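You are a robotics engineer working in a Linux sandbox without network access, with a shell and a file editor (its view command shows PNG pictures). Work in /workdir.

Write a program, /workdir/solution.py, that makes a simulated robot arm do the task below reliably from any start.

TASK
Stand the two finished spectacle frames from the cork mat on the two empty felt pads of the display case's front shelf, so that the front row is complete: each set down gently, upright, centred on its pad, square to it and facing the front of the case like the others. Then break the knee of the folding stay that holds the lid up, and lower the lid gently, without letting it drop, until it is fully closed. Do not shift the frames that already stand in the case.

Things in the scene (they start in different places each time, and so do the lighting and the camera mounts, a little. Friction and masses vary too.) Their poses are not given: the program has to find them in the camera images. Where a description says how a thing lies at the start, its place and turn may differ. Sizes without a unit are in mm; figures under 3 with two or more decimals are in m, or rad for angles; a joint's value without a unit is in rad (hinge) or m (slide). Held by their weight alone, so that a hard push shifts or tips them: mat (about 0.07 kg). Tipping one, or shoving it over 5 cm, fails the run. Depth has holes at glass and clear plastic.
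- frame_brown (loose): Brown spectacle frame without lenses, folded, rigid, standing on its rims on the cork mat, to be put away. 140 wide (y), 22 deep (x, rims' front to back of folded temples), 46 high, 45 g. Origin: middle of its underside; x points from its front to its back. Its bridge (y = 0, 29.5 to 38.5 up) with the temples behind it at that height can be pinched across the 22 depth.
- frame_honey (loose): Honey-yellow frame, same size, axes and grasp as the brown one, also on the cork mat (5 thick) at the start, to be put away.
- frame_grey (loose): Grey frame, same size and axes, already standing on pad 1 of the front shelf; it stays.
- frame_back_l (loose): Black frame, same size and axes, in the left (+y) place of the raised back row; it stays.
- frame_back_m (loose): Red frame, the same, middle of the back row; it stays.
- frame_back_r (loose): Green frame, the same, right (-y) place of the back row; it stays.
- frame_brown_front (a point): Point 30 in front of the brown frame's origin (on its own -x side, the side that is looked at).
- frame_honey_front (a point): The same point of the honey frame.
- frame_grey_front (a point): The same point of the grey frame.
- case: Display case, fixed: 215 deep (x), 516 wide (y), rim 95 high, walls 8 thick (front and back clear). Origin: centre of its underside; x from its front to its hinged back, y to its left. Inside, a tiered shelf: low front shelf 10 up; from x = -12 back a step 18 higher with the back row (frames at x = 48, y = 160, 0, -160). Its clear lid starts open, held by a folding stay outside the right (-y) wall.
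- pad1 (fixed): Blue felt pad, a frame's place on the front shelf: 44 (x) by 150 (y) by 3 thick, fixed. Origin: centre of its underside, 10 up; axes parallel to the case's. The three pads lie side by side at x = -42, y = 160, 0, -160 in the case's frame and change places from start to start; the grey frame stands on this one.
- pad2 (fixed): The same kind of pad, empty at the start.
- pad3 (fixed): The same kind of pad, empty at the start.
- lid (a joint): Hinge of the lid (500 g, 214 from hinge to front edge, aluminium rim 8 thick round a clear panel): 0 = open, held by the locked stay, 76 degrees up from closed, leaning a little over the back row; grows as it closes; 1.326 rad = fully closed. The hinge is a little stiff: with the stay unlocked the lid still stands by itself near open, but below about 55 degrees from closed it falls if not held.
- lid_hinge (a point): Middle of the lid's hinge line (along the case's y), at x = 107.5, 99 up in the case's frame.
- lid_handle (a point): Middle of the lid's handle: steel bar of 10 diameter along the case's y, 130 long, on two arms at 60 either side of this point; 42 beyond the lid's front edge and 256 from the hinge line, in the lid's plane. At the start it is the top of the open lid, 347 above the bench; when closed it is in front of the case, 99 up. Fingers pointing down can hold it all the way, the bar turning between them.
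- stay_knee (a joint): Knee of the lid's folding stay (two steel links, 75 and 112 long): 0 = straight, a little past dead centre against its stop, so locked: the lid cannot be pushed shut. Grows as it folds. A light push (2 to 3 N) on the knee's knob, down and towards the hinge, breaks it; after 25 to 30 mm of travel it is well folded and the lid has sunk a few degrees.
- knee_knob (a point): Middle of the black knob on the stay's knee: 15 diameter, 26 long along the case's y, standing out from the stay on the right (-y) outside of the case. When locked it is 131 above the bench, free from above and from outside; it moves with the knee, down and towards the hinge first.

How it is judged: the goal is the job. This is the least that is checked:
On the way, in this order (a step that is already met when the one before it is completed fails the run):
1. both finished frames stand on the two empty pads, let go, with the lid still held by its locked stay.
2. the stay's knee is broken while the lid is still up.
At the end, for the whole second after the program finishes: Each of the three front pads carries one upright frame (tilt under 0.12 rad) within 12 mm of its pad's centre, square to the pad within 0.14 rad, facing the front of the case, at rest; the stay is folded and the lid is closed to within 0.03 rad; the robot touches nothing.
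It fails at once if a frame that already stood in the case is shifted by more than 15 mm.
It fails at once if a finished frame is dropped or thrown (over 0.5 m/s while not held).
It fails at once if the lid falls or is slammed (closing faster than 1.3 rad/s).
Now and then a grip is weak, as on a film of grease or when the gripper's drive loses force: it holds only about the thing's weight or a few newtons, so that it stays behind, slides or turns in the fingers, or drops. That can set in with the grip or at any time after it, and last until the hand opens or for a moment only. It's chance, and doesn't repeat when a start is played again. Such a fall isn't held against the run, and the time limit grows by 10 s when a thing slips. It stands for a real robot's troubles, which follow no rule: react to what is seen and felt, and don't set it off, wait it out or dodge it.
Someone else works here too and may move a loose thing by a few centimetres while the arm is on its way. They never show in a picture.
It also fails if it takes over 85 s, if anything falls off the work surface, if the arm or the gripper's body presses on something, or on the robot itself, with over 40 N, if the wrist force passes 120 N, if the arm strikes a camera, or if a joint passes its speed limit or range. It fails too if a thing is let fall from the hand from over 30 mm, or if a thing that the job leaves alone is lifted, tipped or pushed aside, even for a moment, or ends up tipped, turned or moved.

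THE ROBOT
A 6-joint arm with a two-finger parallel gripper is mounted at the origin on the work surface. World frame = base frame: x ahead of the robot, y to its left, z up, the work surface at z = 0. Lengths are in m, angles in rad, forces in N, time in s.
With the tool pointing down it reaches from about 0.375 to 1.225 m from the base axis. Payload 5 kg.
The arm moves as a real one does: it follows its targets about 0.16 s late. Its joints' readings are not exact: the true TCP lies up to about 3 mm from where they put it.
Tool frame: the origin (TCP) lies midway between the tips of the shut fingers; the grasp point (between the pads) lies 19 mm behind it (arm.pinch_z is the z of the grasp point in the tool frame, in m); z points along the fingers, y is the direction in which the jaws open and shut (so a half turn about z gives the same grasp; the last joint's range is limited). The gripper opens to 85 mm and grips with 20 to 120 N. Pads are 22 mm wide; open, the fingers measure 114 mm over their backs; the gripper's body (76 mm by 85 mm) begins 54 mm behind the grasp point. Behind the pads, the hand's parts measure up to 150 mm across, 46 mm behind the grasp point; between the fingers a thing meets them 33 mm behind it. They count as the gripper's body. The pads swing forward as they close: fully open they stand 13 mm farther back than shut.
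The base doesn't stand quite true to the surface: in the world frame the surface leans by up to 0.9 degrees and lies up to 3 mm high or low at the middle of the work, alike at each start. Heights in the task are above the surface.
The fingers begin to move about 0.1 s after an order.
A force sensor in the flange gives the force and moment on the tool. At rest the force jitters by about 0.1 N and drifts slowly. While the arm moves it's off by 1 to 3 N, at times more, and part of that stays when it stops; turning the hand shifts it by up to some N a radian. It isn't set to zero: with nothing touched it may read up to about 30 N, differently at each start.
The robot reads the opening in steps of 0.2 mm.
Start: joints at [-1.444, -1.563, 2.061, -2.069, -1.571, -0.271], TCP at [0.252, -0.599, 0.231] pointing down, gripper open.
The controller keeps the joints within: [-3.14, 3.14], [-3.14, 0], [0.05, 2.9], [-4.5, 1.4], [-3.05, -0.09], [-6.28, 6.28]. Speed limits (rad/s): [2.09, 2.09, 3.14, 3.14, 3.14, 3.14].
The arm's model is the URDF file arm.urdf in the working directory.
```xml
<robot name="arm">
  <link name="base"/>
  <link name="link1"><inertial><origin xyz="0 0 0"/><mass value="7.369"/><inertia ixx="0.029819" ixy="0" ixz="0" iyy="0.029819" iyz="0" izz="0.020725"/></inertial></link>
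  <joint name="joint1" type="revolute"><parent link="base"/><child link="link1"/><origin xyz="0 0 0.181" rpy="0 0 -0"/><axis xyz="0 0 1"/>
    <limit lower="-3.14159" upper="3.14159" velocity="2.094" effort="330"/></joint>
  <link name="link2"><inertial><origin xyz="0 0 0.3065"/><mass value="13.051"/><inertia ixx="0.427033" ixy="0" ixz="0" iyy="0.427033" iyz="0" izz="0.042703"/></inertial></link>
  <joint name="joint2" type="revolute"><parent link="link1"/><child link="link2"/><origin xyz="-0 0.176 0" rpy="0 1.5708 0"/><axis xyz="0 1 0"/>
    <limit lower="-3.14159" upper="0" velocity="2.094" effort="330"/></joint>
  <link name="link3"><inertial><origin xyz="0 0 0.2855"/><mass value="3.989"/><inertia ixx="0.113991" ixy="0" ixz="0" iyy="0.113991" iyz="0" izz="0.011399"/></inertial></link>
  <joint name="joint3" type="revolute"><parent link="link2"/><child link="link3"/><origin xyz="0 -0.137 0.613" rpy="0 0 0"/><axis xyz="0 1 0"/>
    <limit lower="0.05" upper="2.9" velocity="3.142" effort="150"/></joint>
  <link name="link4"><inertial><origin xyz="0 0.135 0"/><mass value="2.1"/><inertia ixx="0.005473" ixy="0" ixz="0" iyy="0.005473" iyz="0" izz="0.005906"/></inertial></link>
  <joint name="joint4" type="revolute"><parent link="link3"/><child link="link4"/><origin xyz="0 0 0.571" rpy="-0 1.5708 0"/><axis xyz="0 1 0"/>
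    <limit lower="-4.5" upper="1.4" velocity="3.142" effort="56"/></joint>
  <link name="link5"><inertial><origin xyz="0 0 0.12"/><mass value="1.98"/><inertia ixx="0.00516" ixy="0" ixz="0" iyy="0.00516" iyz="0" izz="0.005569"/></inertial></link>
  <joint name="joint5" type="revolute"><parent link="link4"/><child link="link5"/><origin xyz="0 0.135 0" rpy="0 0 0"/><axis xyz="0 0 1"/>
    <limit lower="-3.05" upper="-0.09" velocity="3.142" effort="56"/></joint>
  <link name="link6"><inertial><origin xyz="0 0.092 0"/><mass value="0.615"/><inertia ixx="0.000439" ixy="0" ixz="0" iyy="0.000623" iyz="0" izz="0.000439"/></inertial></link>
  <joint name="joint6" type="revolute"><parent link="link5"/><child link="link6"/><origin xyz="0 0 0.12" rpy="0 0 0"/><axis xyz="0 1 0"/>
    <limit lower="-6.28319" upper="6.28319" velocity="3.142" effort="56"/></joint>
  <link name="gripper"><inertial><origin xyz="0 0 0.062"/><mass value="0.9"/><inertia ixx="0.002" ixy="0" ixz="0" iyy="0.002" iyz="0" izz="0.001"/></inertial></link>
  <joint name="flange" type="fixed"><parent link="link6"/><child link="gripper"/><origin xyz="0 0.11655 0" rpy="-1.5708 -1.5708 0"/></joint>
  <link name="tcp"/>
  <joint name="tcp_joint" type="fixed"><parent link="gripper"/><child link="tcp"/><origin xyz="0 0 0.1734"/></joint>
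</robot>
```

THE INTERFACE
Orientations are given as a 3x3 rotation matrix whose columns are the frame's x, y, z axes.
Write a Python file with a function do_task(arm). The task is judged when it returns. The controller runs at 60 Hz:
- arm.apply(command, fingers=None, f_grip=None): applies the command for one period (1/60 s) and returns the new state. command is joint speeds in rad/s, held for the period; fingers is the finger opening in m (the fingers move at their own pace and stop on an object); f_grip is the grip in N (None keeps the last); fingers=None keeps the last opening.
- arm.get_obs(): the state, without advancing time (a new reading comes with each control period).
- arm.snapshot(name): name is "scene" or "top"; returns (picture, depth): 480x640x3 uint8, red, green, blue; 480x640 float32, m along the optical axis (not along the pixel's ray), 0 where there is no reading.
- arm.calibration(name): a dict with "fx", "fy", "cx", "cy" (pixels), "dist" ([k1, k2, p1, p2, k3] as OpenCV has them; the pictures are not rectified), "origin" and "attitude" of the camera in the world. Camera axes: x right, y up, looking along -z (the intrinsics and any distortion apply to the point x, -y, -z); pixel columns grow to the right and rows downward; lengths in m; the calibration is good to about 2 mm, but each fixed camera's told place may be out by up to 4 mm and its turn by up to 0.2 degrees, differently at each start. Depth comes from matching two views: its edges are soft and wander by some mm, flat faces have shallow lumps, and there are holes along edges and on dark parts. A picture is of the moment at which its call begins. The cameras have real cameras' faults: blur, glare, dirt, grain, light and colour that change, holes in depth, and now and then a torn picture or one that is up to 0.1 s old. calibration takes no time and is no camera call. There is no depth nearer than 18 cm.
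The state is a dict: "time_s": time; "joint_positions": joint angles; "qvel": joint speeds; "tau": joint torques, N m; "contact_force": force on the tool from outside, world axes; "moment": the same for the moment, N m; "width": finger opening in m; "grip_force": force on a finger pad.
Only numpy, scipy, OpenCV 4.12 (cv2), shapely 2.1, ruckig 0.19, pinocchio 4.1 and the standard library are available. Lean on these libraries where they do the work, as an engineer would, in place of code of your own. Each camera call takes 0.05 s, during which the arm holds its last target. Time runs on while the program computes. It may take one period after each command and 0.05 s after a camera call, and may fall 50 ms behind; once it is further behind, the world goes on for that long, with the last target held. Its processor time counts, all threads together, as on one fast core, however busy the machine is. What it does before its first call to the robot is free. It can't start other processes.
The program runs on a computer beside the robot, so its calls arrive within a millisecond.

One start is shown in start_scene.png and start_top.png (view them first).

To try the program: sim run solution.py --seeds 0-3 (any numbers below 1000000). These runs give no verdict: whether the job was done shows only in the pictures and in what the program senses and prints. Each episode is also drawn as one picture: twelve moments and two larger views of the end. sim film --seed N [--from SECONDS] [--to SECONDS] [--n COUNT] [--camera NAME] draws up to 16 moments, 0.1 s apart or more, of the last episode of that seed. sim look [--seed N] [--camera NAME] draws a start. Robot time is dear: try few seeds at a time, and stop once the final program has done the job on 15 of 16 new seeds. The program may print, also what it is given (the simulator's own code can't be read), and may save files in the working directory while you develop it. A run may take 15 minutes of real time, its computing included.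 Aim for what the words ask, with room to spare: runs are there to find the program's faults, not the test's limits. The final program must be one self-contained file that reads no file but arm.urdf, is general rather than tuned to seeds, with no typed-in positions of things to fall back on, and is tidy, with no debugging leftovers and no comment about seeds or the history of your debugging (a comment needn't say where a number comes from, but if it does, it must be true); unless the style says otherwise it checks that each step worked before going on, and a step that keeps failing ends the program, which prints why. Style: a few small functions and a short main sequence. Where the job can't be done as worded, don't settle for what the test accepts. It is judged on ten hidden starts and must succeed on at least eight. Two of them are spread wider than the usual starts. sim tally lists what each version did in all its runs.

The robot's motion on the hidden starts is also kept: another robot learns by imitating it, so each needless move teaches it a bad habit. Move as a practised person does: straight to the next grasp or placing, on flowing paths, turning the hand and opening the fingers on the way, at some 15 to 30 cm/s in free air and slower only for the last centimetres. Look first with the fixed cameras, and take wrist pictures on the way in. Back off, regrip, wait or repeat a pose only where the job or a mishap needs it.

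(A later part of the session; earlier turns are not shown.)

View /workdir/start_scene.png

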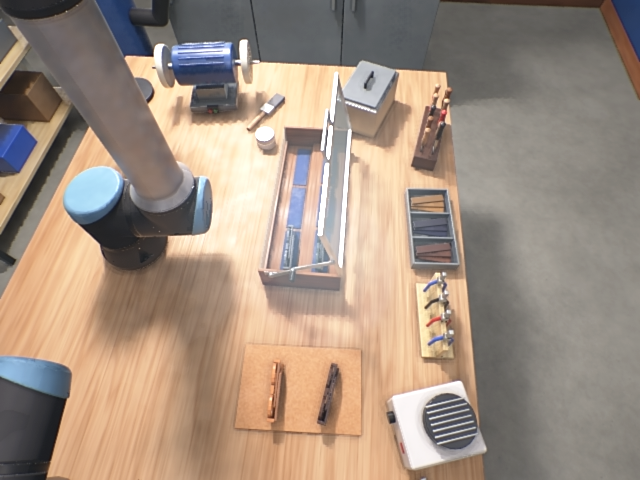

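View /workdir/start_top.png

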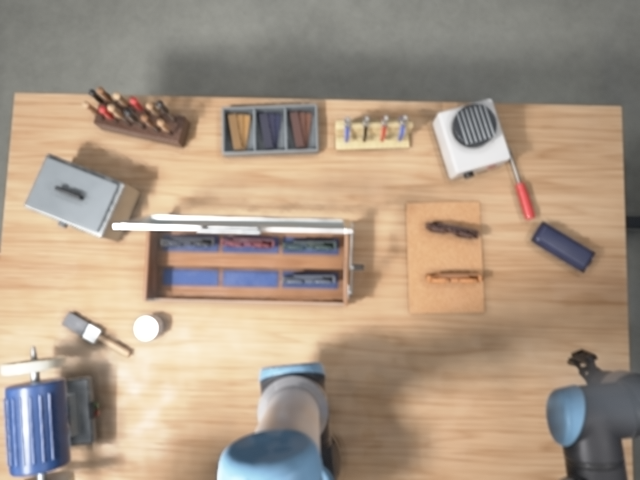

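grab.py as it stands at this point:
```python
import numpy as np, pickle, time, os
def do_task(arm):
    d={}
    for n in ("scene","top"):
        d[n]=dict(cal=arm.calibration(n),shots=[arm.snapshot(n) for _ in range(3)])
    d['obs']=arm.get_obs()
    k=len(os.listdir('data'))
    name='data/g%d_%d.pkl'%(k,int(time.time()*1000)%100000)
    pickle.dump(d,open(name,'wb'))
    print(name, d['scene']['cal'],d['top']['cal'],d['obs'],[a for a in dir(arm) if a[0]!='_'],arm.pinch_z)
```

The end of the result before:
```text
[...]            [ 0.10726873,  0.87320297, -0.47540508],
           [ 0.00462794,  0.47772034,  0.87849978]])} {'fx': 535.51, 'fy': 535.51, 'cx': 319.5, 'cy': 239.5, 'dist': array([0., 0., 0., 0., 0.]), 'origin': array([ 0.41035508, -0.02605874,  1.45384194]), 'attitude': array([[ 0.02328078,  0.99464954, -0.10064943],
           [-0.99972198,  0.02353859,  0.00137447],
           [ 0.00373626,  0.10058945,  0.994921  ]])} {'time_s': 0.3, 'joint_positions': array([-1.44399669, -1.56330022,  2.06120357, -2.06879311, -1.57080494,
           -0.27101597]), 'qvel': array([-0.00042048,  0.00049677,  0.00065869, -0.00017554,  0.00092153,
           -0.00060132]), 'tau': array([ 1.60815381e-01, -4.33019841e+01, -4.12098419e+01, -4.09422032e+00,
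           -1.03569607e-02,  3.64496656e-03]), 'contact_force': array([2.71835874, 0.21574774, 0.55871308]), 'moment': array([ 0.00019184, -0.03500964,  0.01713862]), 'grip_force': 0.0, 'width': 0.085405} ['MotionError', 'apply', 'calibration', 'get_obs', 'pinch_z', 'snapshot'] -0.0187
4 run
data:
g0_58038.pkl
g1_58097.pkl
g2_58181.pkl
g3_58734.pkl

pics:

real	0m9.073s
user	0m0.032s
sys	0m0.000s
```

```bash
cd /workdir; mv data/g3_58734.pkl data/s0.pkl; mv data/g2_58181.pkl data/s1.pkl; mv data/g0_58038.pkl data/s2.pkl; mv data/g1_58097.pkl data/s3.pkl
cat > grab.py <<'E'
import numpy as np, pickle
def do_task(arm):
    d={}
    for n in ("scene","top"):
        d[n]=dict(cal=arm.calibration(n),shots=[arm.snapshot(n) for _ in range(3)])
    name='data/t%d.pkl'%int(d['top']['cal']['origin'][0]*1e7)
    pickle.dump(d,open(name,'wb'))
    print(name)
E
sim run grab.py --seeds 4-15 | grep -E "^seed|data/" | paste - - | awk '{gsub(":","",$2); print "mv "$NF" data/s"$2".pkl"}' | sh; ls data pics; sim look --seed 0; sim look --seed 0 --camera foo
cat > v.py <<'E'
import pickle,cv2,numpy as np
for cam in ('scene','top'):
    ims=[pickle.load(open(f'data/s{s}.pkl','rb'))[cam]['shots'][0][0][:,:,::-1] for s in range(16)]
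    cv2.imwrite(f'm_{cam}.png',cv2.resize(np.vstack([np.hstack(ims[i*4:i*4+4]) for i in range(4)]),None,fx=.75,fy=.75,interpolation=cv2.INTER_AREA))
E
python v.py
```

View /workdir/m_scene.png

View /workdir/m_top.png

```text
data:
s0.pkl
s1.pkl
s10.pkl
s11.pkl
s12.pkl
s13.pkl
s14.pkl
s15.pkl
s2.pkl
s3.pkl
s4.pkl
s5.pkl
s6.pkl
s7.pkl
s8.pkl
s9.pkl

pics:
picture: /workdir/pics/look_1.png
refused: cameras: scene, top
```

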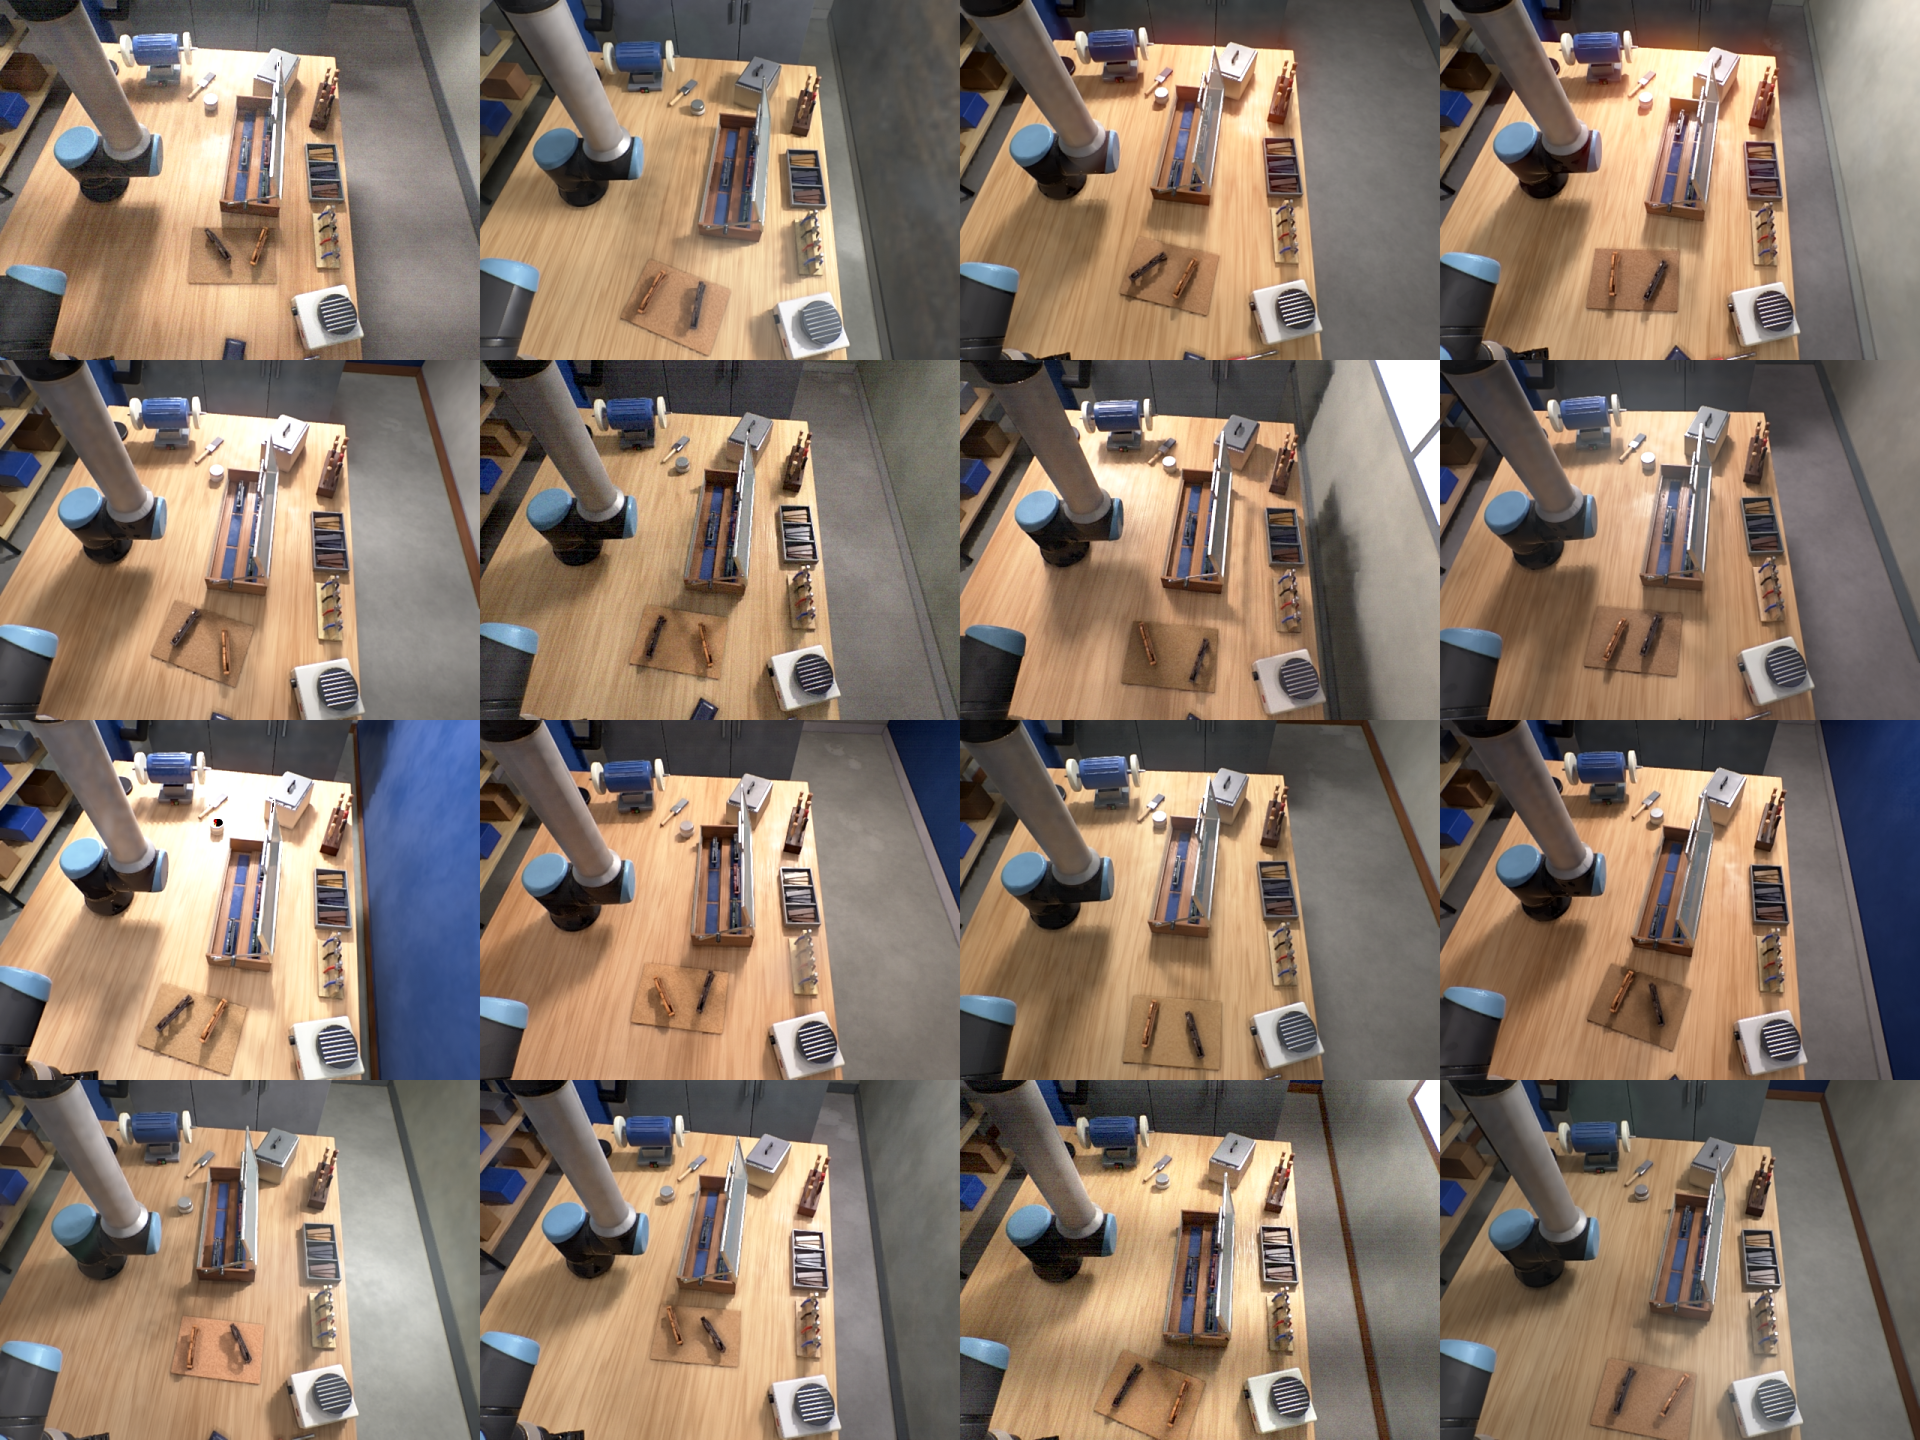

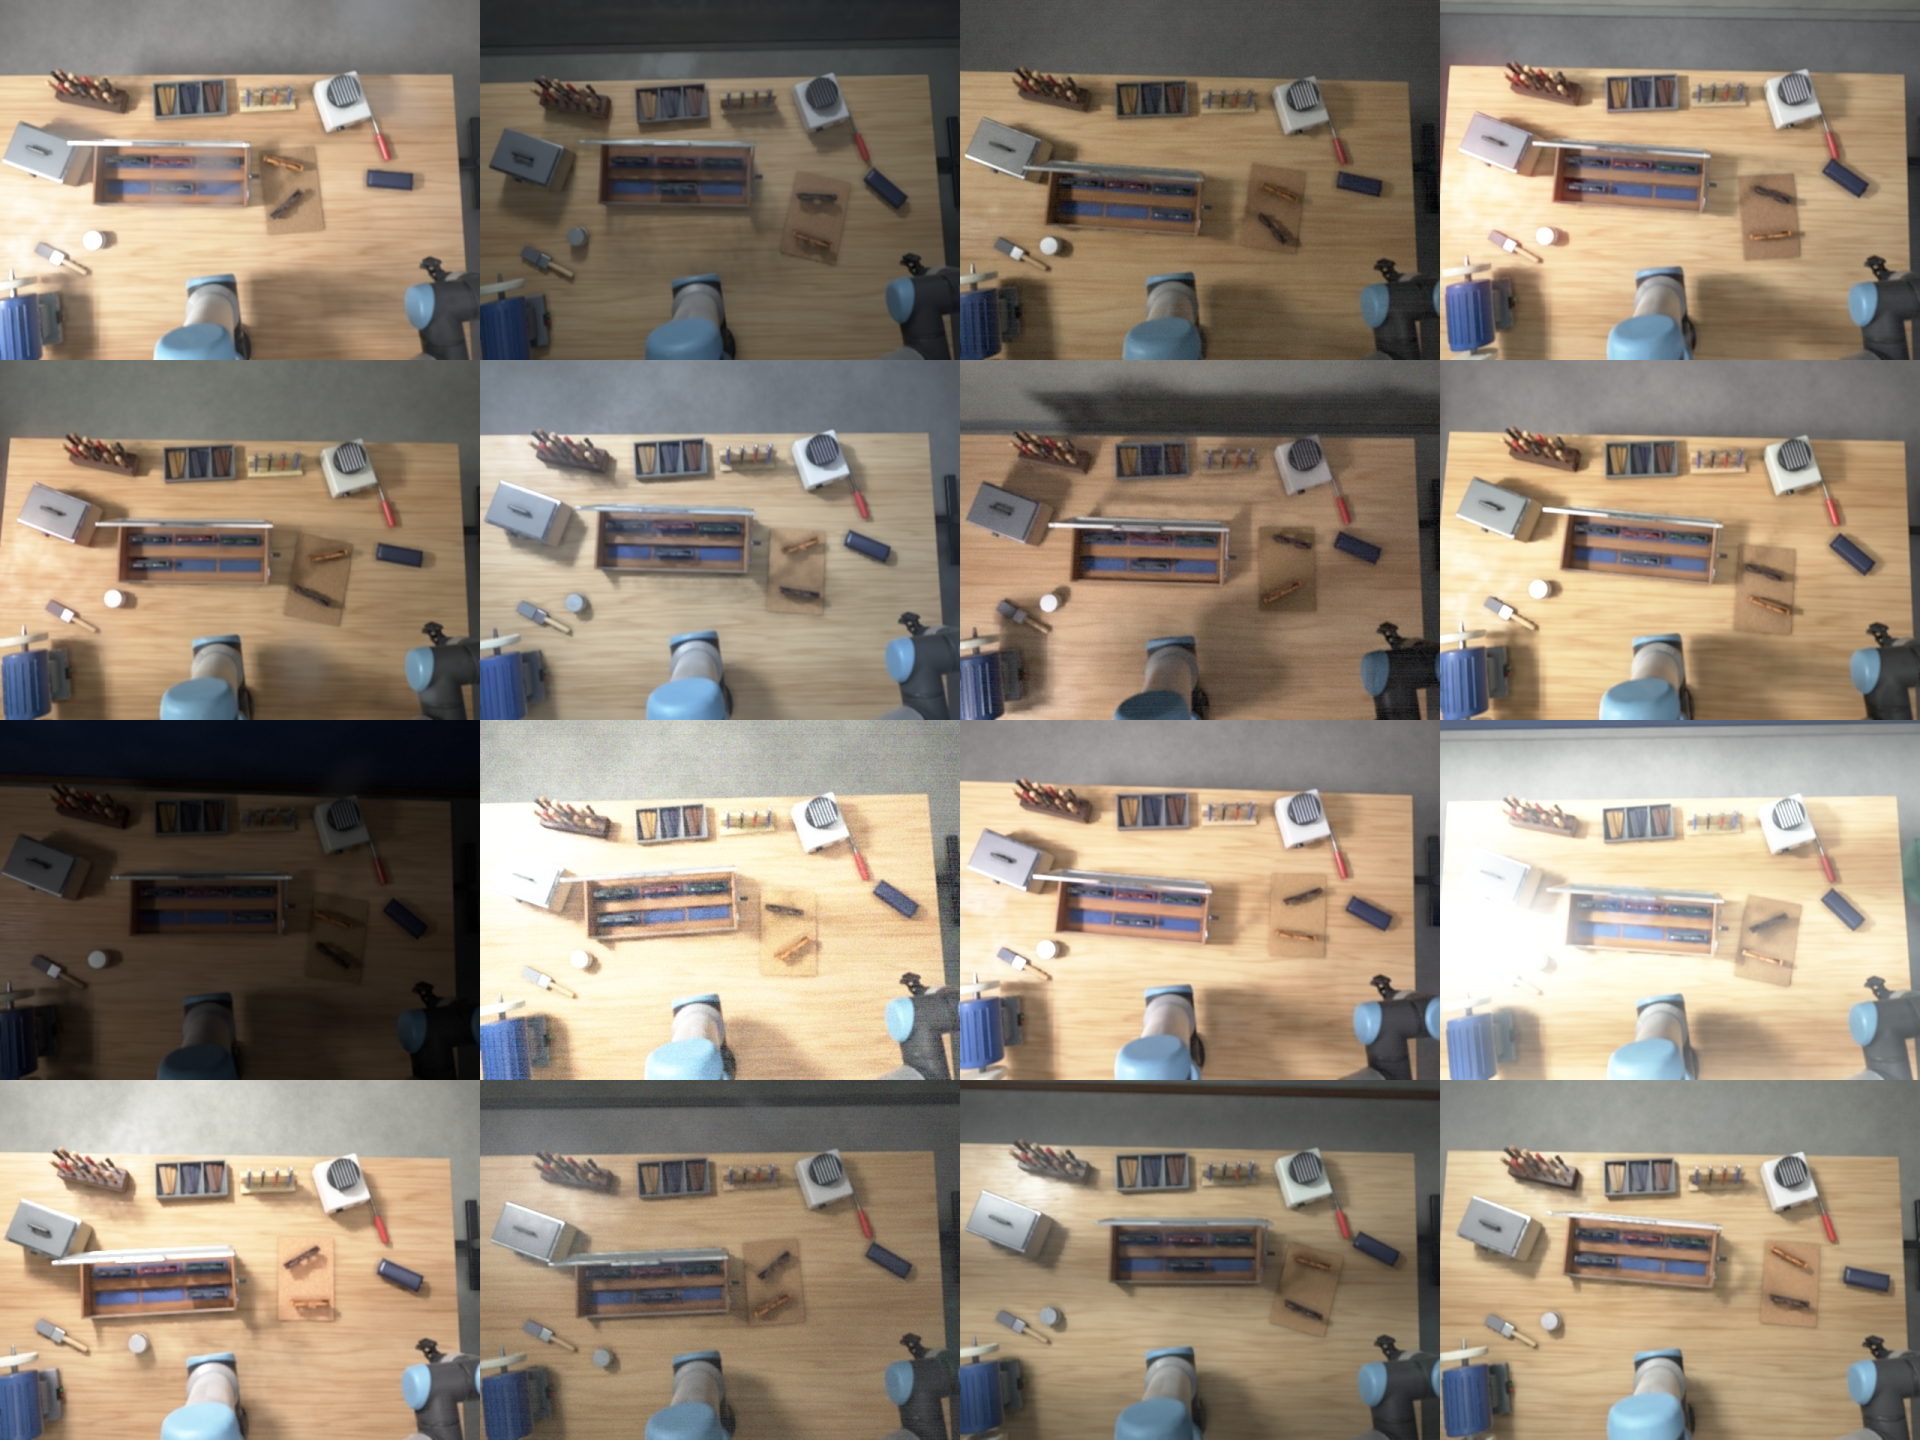

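```bash
cd /workdir; cat > dev.py <<'E'
import pickle,cv2,numpy as np
def load(s): return pickle.load(open(f'data/s{s}.pkl','rb'))
def K(c): return np.array([[c['fx'],0,c['cx']],[0,c['fy'],c['cy']],[0,0,1]])
def cloud(c,d):
    u,v=np.meshgrid(np.arange(640.),np.arange(480.))
    n=cv2.undistortPoints(np.stack([u,v],-1).reshape(-1,1,2),K(c),np.array(c['dist'])).reshape(480,640,2)
    r=np.dstack([n[...,0],-n[...,1],-np.ones((480,640))])@c['attitude'].T
    return c['origin']+r*d[...,None]
def proj(c,P):
    q=(P.reshape(-1,3)-c['origin'])@c['attitude']*[1,-1,-1]
    return cv2.projectPoints(q,np.zeros(3),np.zeros(3),K(c),np.array(c['dist']))[0].reshape(*P.shape[:-1],2)
def hcol(z,ok,lo,hi):
    im=cv2.applyColorMap(np.clip((z-lo)/(hi-lo)*255,0,255).astype(np.uint8),cv2.COLORMAP_TURBO); im[~ok]=0; return im
E
cat > v.py <<'E'
from dev import *
import sys
d=load(int(sys.argv[1]));rows=[]
for cam,(x0,x1,y0,y1) in (('scene',(170,410,100,460)),('top',(110,520,170,340))):
    c=d[cam]['cal'];im,dp=d[cam]['shots'][0];P=cloud(c,dp)
    h=hcol(P[...,2],dp>0,-.02,.12)
    a=[cv2.resize(i[y0:y1,x0:x1],None,fx=3.5,fy=3.5,interpolation=cv2.INTER_CUBIC if k==0 else 0) for k,i in enumerate((im[...,::-1],h))]
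    cv2.imwrite(f'z_{cam}.png',np.hstack(a) if cam=='scene' else np.vstack(a))
E
python v.py 4
```

View /workdir/z_scene.png

View /workdir/z_top.png

View /workdir/pics/look_1.png

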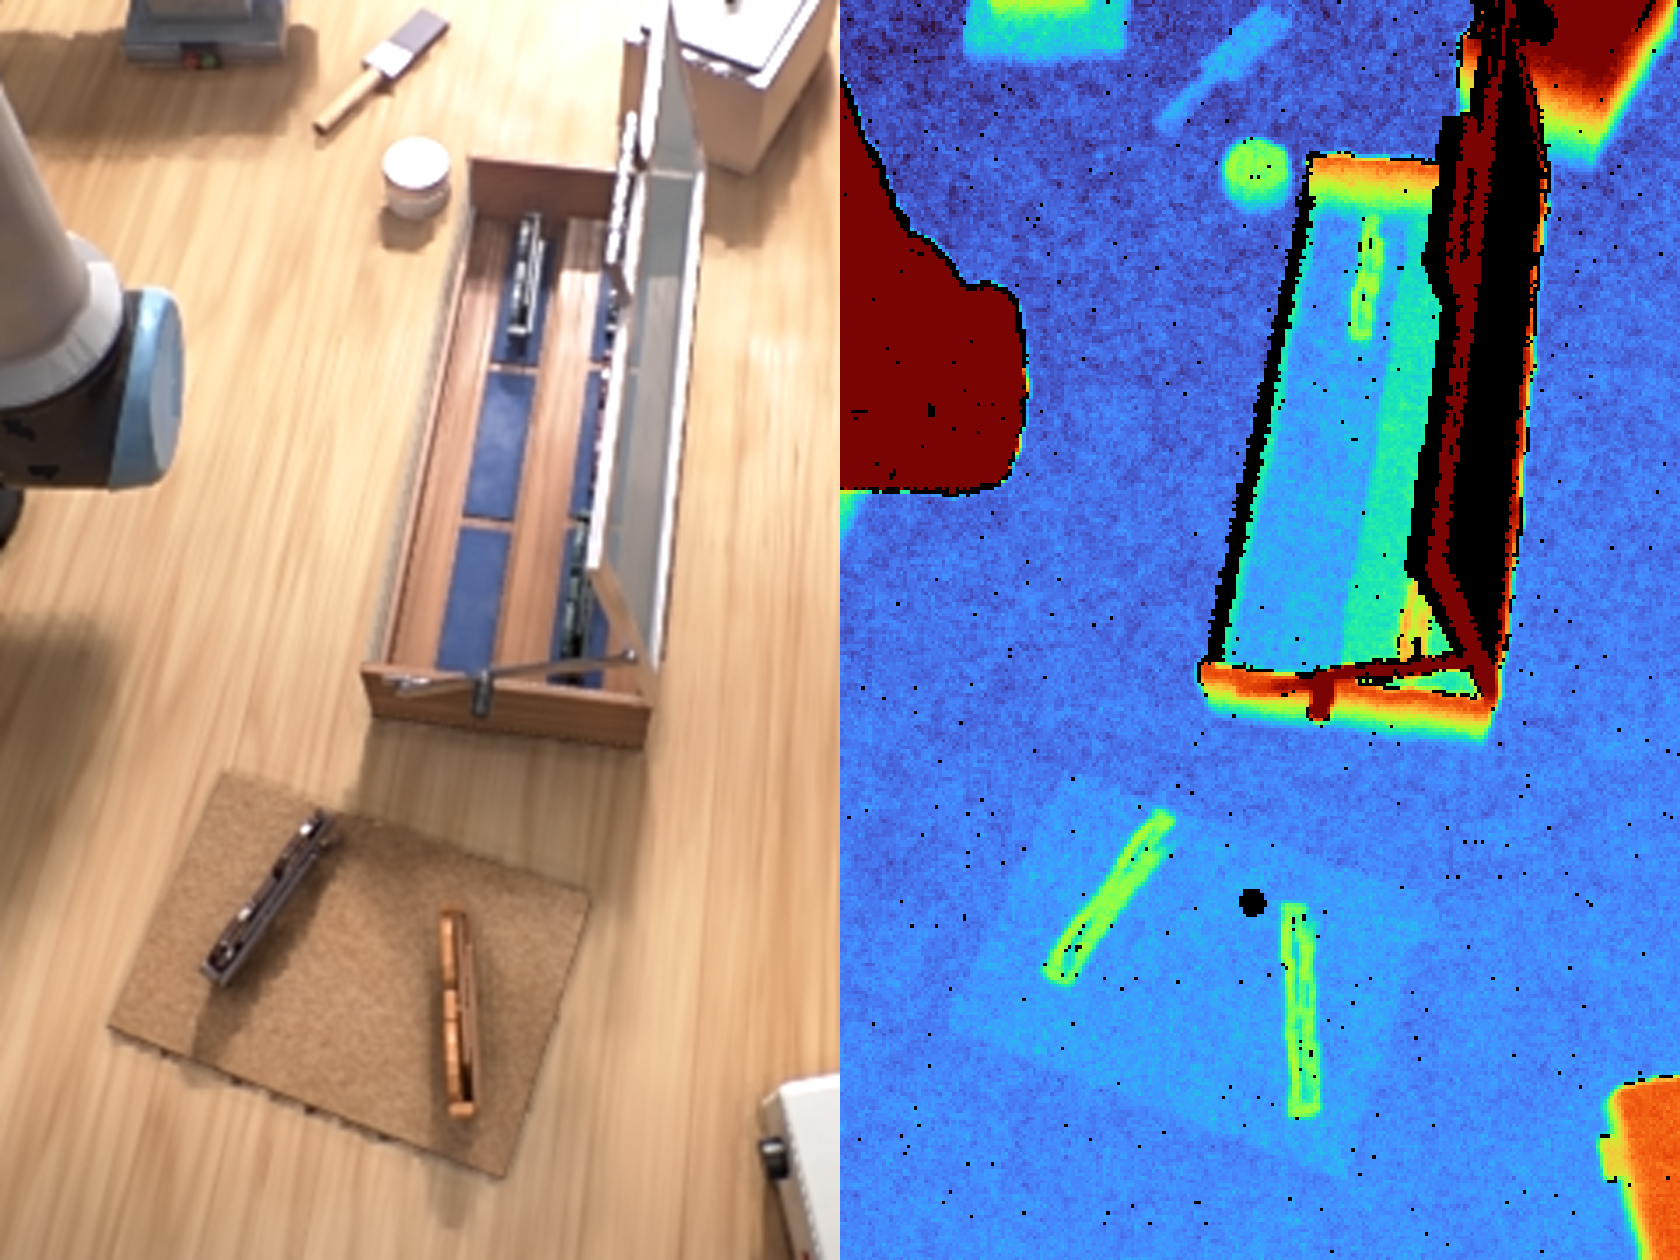

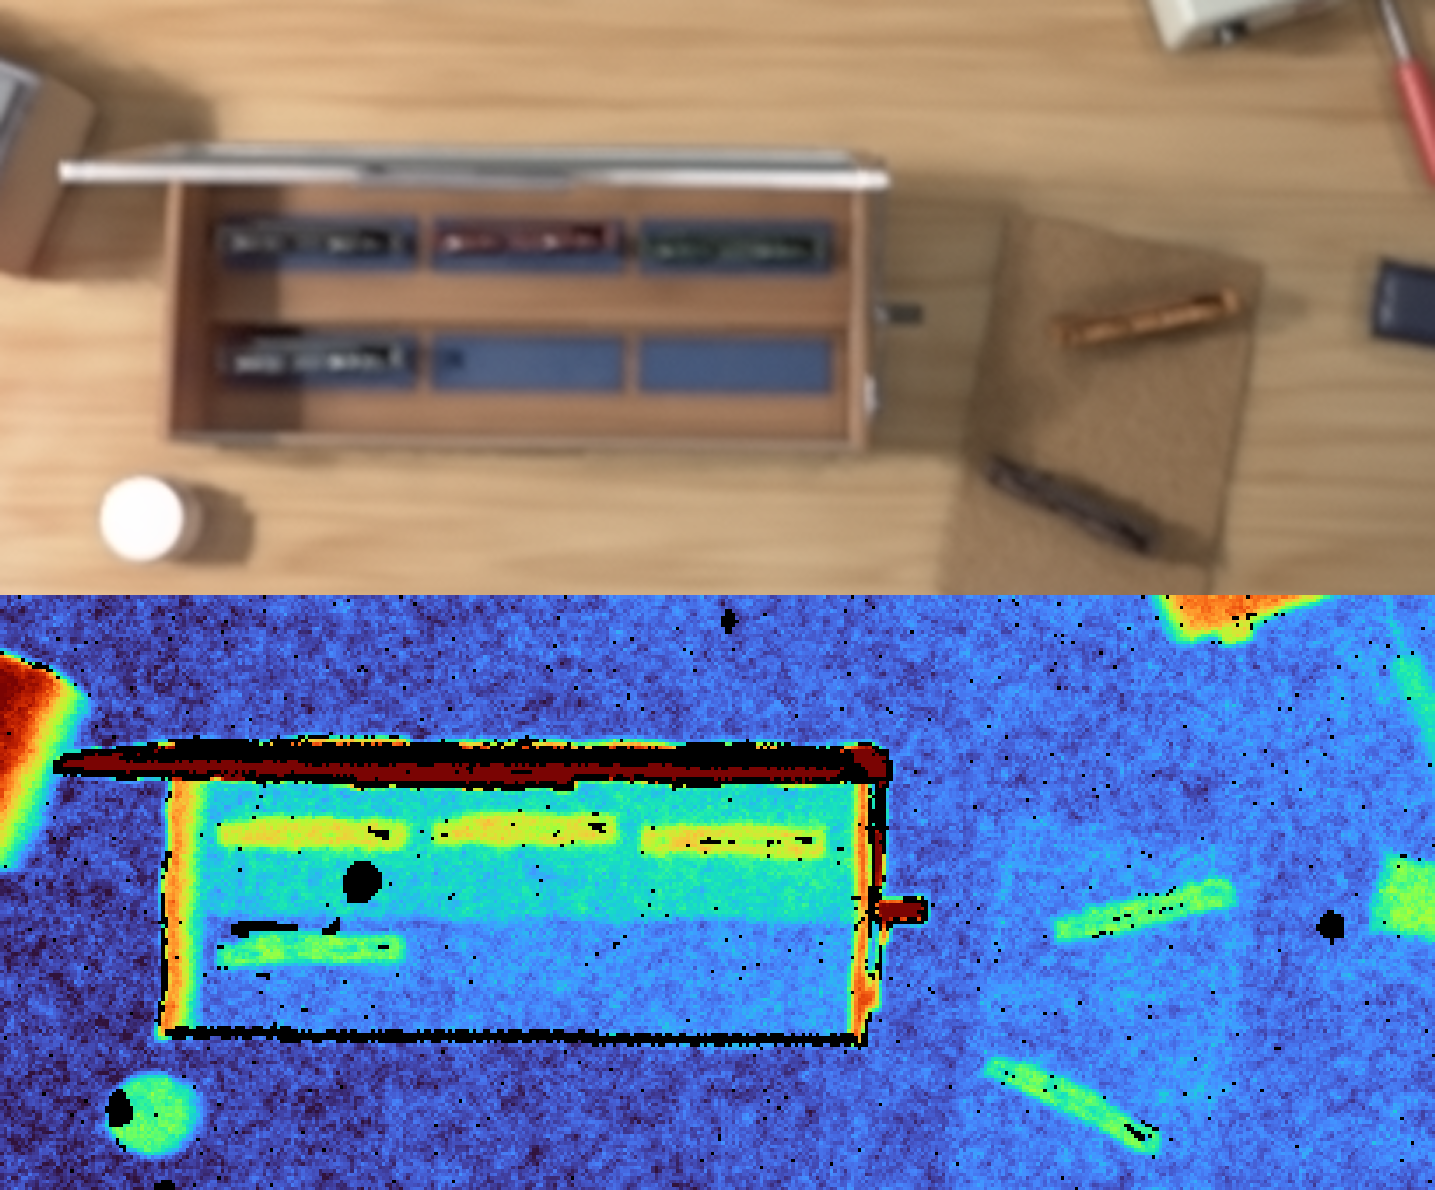

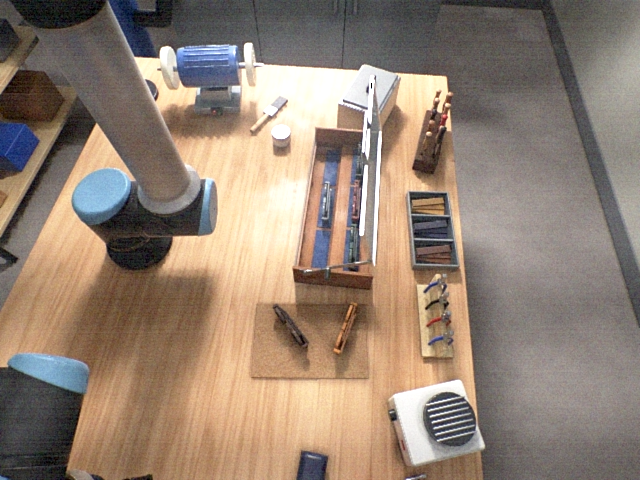

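```bash
cd /workdir; cat >> dev.py <<'E'
def plane(P):
    Q=P[(abs(P[:,2])<.03)&(P[:,0]>.2)&(P[:,0]<.95)&(abs(P[:,1])<.75)]
    A=np.c_[Q[:,:2],np.ones(len(Q))];k=np.ones(len(Q),bool)
    for t in (.012,.008,.005,.004,.004):
        w=np.linalg.lstsq(A[k],Q[k,2],rcond=None)[0];k=abs(A@w-Q[:,2])<t
    return w
def pts(d,cam,i=None):
    c=d[cam]['cal']
    if i is None:
        D=np.array([s[1] for s in d[cam]['shots']]);D[D==0]=np.nan
        import warnings; warnings.simplefilter('ignore')
        dp=np.nan_to_num(np.nanmedian(D,0))
    else: dp=d[cam]['shots'][i][1]
    P=cloud(c,dp)[dp>0];w=plane(P);P[:,2]-=P[:,:2]@w[:2]+w[2]
    return P,w
def frames(P):
    Q=P[(P[:,2]>.025)&(P[:,2]<.07)&(P[:,0]>.3)&(P[:,0]<.9)&(P[:,1]<-.1)&(P[:,1]>-.8)]
    ij=((Q[:,:2]-[.3,-.8])/.003).astype(int);g=np.zeros((201,240),np.uint8);g[ij[:,0],ij[:,1]]=1
    n,l=cv2.connectedComponents(cv2.dilate(g,np.ones((3,3))));l=l[ij[:,0],ij[:,1]];out=[]
    for k in range(1,n):
        q=Q[l==k]
        if len(q)<60: continue
        m=q[:,:2].mean(0);e=np.linalg.eigh(np.cov(q[:,:2].T))[1][:,0];e=e*np.sign(e[0]);R=np.array([[e[0],-e[1]],[e[1],e[0]]])
        lo,hi=np.percentile((q[:,:2]-m)@R,[1,99],axis=0)
        if .12<(hi-lo)[1]<.16 and (hi-lo)[0]<.035: out.append((m+R@(lo+hi)/2,np.arctan2(e[1],e[0]),hi-lo,len(q)))
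    return sorted(out,key=lambda f:f[0][0])
E
cat > v.py <<'E'
from dev import *
np.set_printoptions(precision=4,suppress=True)
rows=[];hs=[]
for s in range(16):
    d=load(s);P,w=pts(d,'scene');T,w2=pts(d,'top');print(s,w,w2)
    for f in frames(T): print('   T',*f)
    for f in frames(P):
        print('   S',*f)
        R=np.array([[np.cos(f[1]),-np.sin(f[1])],[np.sin(f[1]),np.cos(f[1])]])
        x,y=np.meshgrid(np.arange(-.028,.028,.0005),np.arange(.085,-.085,-.0005))
        xy=np.dstack([x,y])@R.T+f[0];W=np.dstack([xy,xy@w[:2]+w[2]+.045]);uv=proj(d['scene']['cal'],W).astype(np.float32)
        im=np.mean([a[0] for a in d['scene']['shots']],0).astype(np.uint8)
        rows.append(cv2.remap(im[...,::-1],uv,None,cv2.INTER_CUBIC))
        c=d['scene']['cal'];dp=d['scene']['shots'][0][1];C=cloud(c,dp);h=C[...,2]-C[...,:2]@w[:2]-w[2]
        hs.append(cv2.remap(hcol(h,dp>0,.02,.056),uv,None,0))
print(len(rows))
cv2.imwrite('z.png',np.vstack([np.hstack(rows[:16]),np.hstack(hs[:16]),np.hstack(rows[-16:]),np.hstack(hs[-16:])]))
E
python v.py
```

View /workdir/z.png

```text
0 [ 0.0048 -0.0091 -0.0023] [ 0.0091 -0.0102 -0.0081]
   T [ 0.4927 -0.2198] 0.7635956359271279 [0.0237 0.1353] 411
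   T [ 0.6388 -0.211 ] -0.28275593676544486 [0.0231 0.1354] 419
   S [ 0.4852 -0.2175] 0.7507746992318308 [0.0234 0.1376] 440
   S [ 0.6301 -0.2121] -0.26306621067567426 [0.0216 0.1366] 396
1 [ 0.0083 -0.0105 -0.0073] [ 0.0074 -0.0084 -0.0074]
   T [ 0.3629 -0.3649] -0.3380788107976028 [0.0237 0.1356] 443
   T [ 0.5116 -0.3889] -0.07200618629380064 [0.0241 0.1375] 425
   S [ 0.3634 -0.3693] -0.34651279708795524 [0.0258 0.1361] 564
   S [ 0.5132 -0.3933] -0.0379956300365495 [0.0226 0.1362] 574
2 [ 0.0085 -0.0083 -0.006 ] [ 0.0107 -0.012  -0.0061]
   T [ 0.4126 -0.3185] -0.8257027599086549 [0.0238 0.1369] 422
   T [ 0.5427 -0.3436] -0.38101685904768534 [0.0239 0.1383] 411
   S [ 0.4042 -0.3125] -0.8315989659616675 [0.0257 0.1358] 509
   S [ 0.5355 -0.3386] -0.41567000075842375 [0.0235 0.1376] 513
3 [ 0.0083 -0.0132 -0.0094] [ 0.0077 -0.0137 -0.0081]
   T [ 0.3698 -0.3522] 0.13276893170065773 [0.0209 0.1352] 394
   T [ 0.5106 -0.3579] -0.3273582656225686 [0.0224 0.1387] 410
   S [ 0.3678 -0.3443] 0.1371329476835736 [0.024  0.1386] 493
   S [ 0.5065 -0.3502] -0.3344433040548072 [0.0248 0.1359] 513
4 [ 0.0058 -0.0108 -0.0023] [ 0.0065 -0.0123 -0.0082]
   T [ 0.3875 -0.2939] -0.4541590826566541 [0.0232 0.1355] 409
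   T [ 0.5313 -0.3481] 0.24785565712457996 [0.0235 0.1375] 417
   S [ 0.3852 -0.2875] -0.4192150627738511 [0.027  0.1364] 512
   S [ 0.5326 -0.344 ] 0.21543734441643744 [0.0212 0.1379] 490
5 [ 0.0062 -0.0128 -0.0069] [ 0.0084 -0.0115 -0.0069]
   T [ 0.3762 -0.3336] -0.1402428337252447 [0.0229 0.1374] 452
   T [ 0.5456 -0.3433] 0.33501495178656976 [0.0223 0.1374] 397
   S [ 0.3753 -0.3331] -0.1334421267840314 [0.0266 0.1374] 532
   S [ 0.5457 -0.3416] 0.34771712637770685 [0.0214 0.1372] 495
6 [ 0.0093 -0.0122 -0.0065] [ 0.0085 -0.0152 -0.0059]
   T [ 0.4019 -0.3474] 0.47621425955665253 [0.0237 0.1362] 444
   T [ 0.5775 -0.3867] -0.24043802292651656 [0.0236 0.1388] 427
   S [ 0.4042 -0.3435] 0.48035022284589113 [0.0222 0.1381] 486
   S [ 0.5784 -0.3793] -0.2511321149301531 [0.0212 0.1362] 516
7 [ 0.0053 -0.0114 -0.0037] [ 0.0094 -0.0127 -0.0072]
   T [ 0.3572 -0.3448] -0.32199945173638295 [0.021  0.1383] 424
   T [ 0.4698 -0.3247] -0.2860365082218653 [0.0246 0.1347] 428
   S [ 0.353 -0.34 ] -0.32401796571114205 [0.025  0.1373] 546
   S [ 0.4667 -0.322 ] -0.32262009794168583 [0.0253 0.1358] 547
8 [ 0.0094 -0.0154 -0.0092] [ 0.008  -0.0118 -0.0043]
   T [ 0.3853 -0.3966] -0.5802456150923949 [0.0232 0.1365] 421
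   T [ 0.5121 -0.3985] -0.3511725464986344 [0.0231 0.1414] 415
   S [ 0.3871 -0.3949] -0.5882567380164458 [0.0257 0.1364] 594
   S [ 0.5151 -0.3969] -0.34578484609777654 [0.024  0.1356] 588
   S [ 0.6136 -0.1994] -1.4781531374659687 [0.0267 0.1217] 269
9 [ 0.0089 -0.0085 -0.0057] [ 0.0088 -0.0119 -0.0051]
   T [ 0.41   -0.3026] 0.5474722264900345 [0.0253 0.1371] 458
   T [ 0.544  -0.2792] -0.17737245116158953 [0.0232 0.1361] 408
   S [ 0.4029 -0.2999] 0.5815546169980905 [0.0222 0.1376] 485
   S [ 0.5364 -0.2756] -0.20116672621598547 [0.0224 0.1384] 491
10 [ 0.01   -0.0117 -0.0058] [ 0.0075 -0.0096 -0.0069]
   T [ 0.4303 -0.4069] -0.10772186620191655 [0.0232 0.1362] 390
   T [ 0.5738 -0.4313] 0.3657612075743027 [0.0226 0.1377] 391
   S [ 0.4324 -0.4022] -0.09430862351524782 [0.0242 0.1363] 577
   S [ 0.5757 -0.4279] 0.3783127172186356 [0.0215 0.1361] 558
11 [ 0.0056 -0.0122 -0.0044] [ 0.005  -0.0128 -0.0034]
   T [ 0.3724 -0.324 ] -0.2615948532025152 [0.0224 0.138 ] 430
   T [ 0.4909 -0.3498] 0.40934793660044955 [0.0224 0.1395] 401
   T [ 0.8288 -0.346 ] -1.3035441197831292 [0.0056 0.1402] 259
   S [ 0.3721 -0.3208] -0.2655128173071182 [0.0253 0.1383] 530
   S [ 0.4908 -0.3484] 0.41027525111440316 [0.0218 0.1375] 476
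12 [ 0.0107 -0.0136 -0.0094] [ 0.0097 -0.0093 -0.0102]
   T [ 0.4275 -0.3077] 0.047188509401418555 [0.0206 0.1406] 407
   T [ 0.5868 -0.2797] 0.5381017686320952 [0.0223 0.1405] 397
   S [ 0.4279 -0.3088] 0.04404755672887419 [0.0246 0.1383] 489
   S [ 0.5878 -0.2789] 0.5519780236929663 [0.0233 0.1369] 469
13 [ 0.0103 -0.0125 -0.0068] [ 0.01   -0.0122 -0.0074]
   T [ 0.4102 -0.2283] 0.5215092228037188 [0.0229 0.1392] 430
   T [ 0.5496 -0.2404] 0.7361168639331824 [0.023  0.1358] 405
   S [ 0.4047 -0.2274] 0.5271705140374988 [0.0221 0.1385] 414
   S [ 0.5435 -0.2374] 0.7245692329817925 [0.0228 0.1375] 432
14 [ 0.0081 -0.0097 -0.0058] [ 0.0074 -0.0131 -0.0021]
   T [ 0.3811 -0.4224] -0.3652158788620065 [0.0207 0.1384] 406
   T [ 0.5501 -0.4551] -0.2633430643220966 [0.0225 0.142 ] 422
   T [ 0.7002 -0.1804] 0.026833602873122076 [0.0143 0.1529] 60
   S [ 0.3795 -0.42  ] -0.36098367420988164 [0.0253 0.1362] 594
   S [ 0.5504 -0.4511] -0.25469760870336533 [0.0221 0.137 ] 598
   S [ 0.6316 -0.2575] -1.489082388773539 [0.0292 0.1274] 211
15 [ 0.0089 -0.01   -0.0081] [ 0.0065 -0.0103 -0.0014]
   T [ 0.4242 -0.419 ] -0.17687701059550037 [0.0225 0.1339] 417
   T [ 0.5833 -0.4184] -0.4933629864667855 [0.0256 0.1347] 431
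   S [ 0.4219 -0.4209] -0.1801497311871483 [0.0238 0.136 ] 607
   S [ 0.5821 -0.4194] -0.4806723671492267 [0.0225 0.1372] 585
34
```

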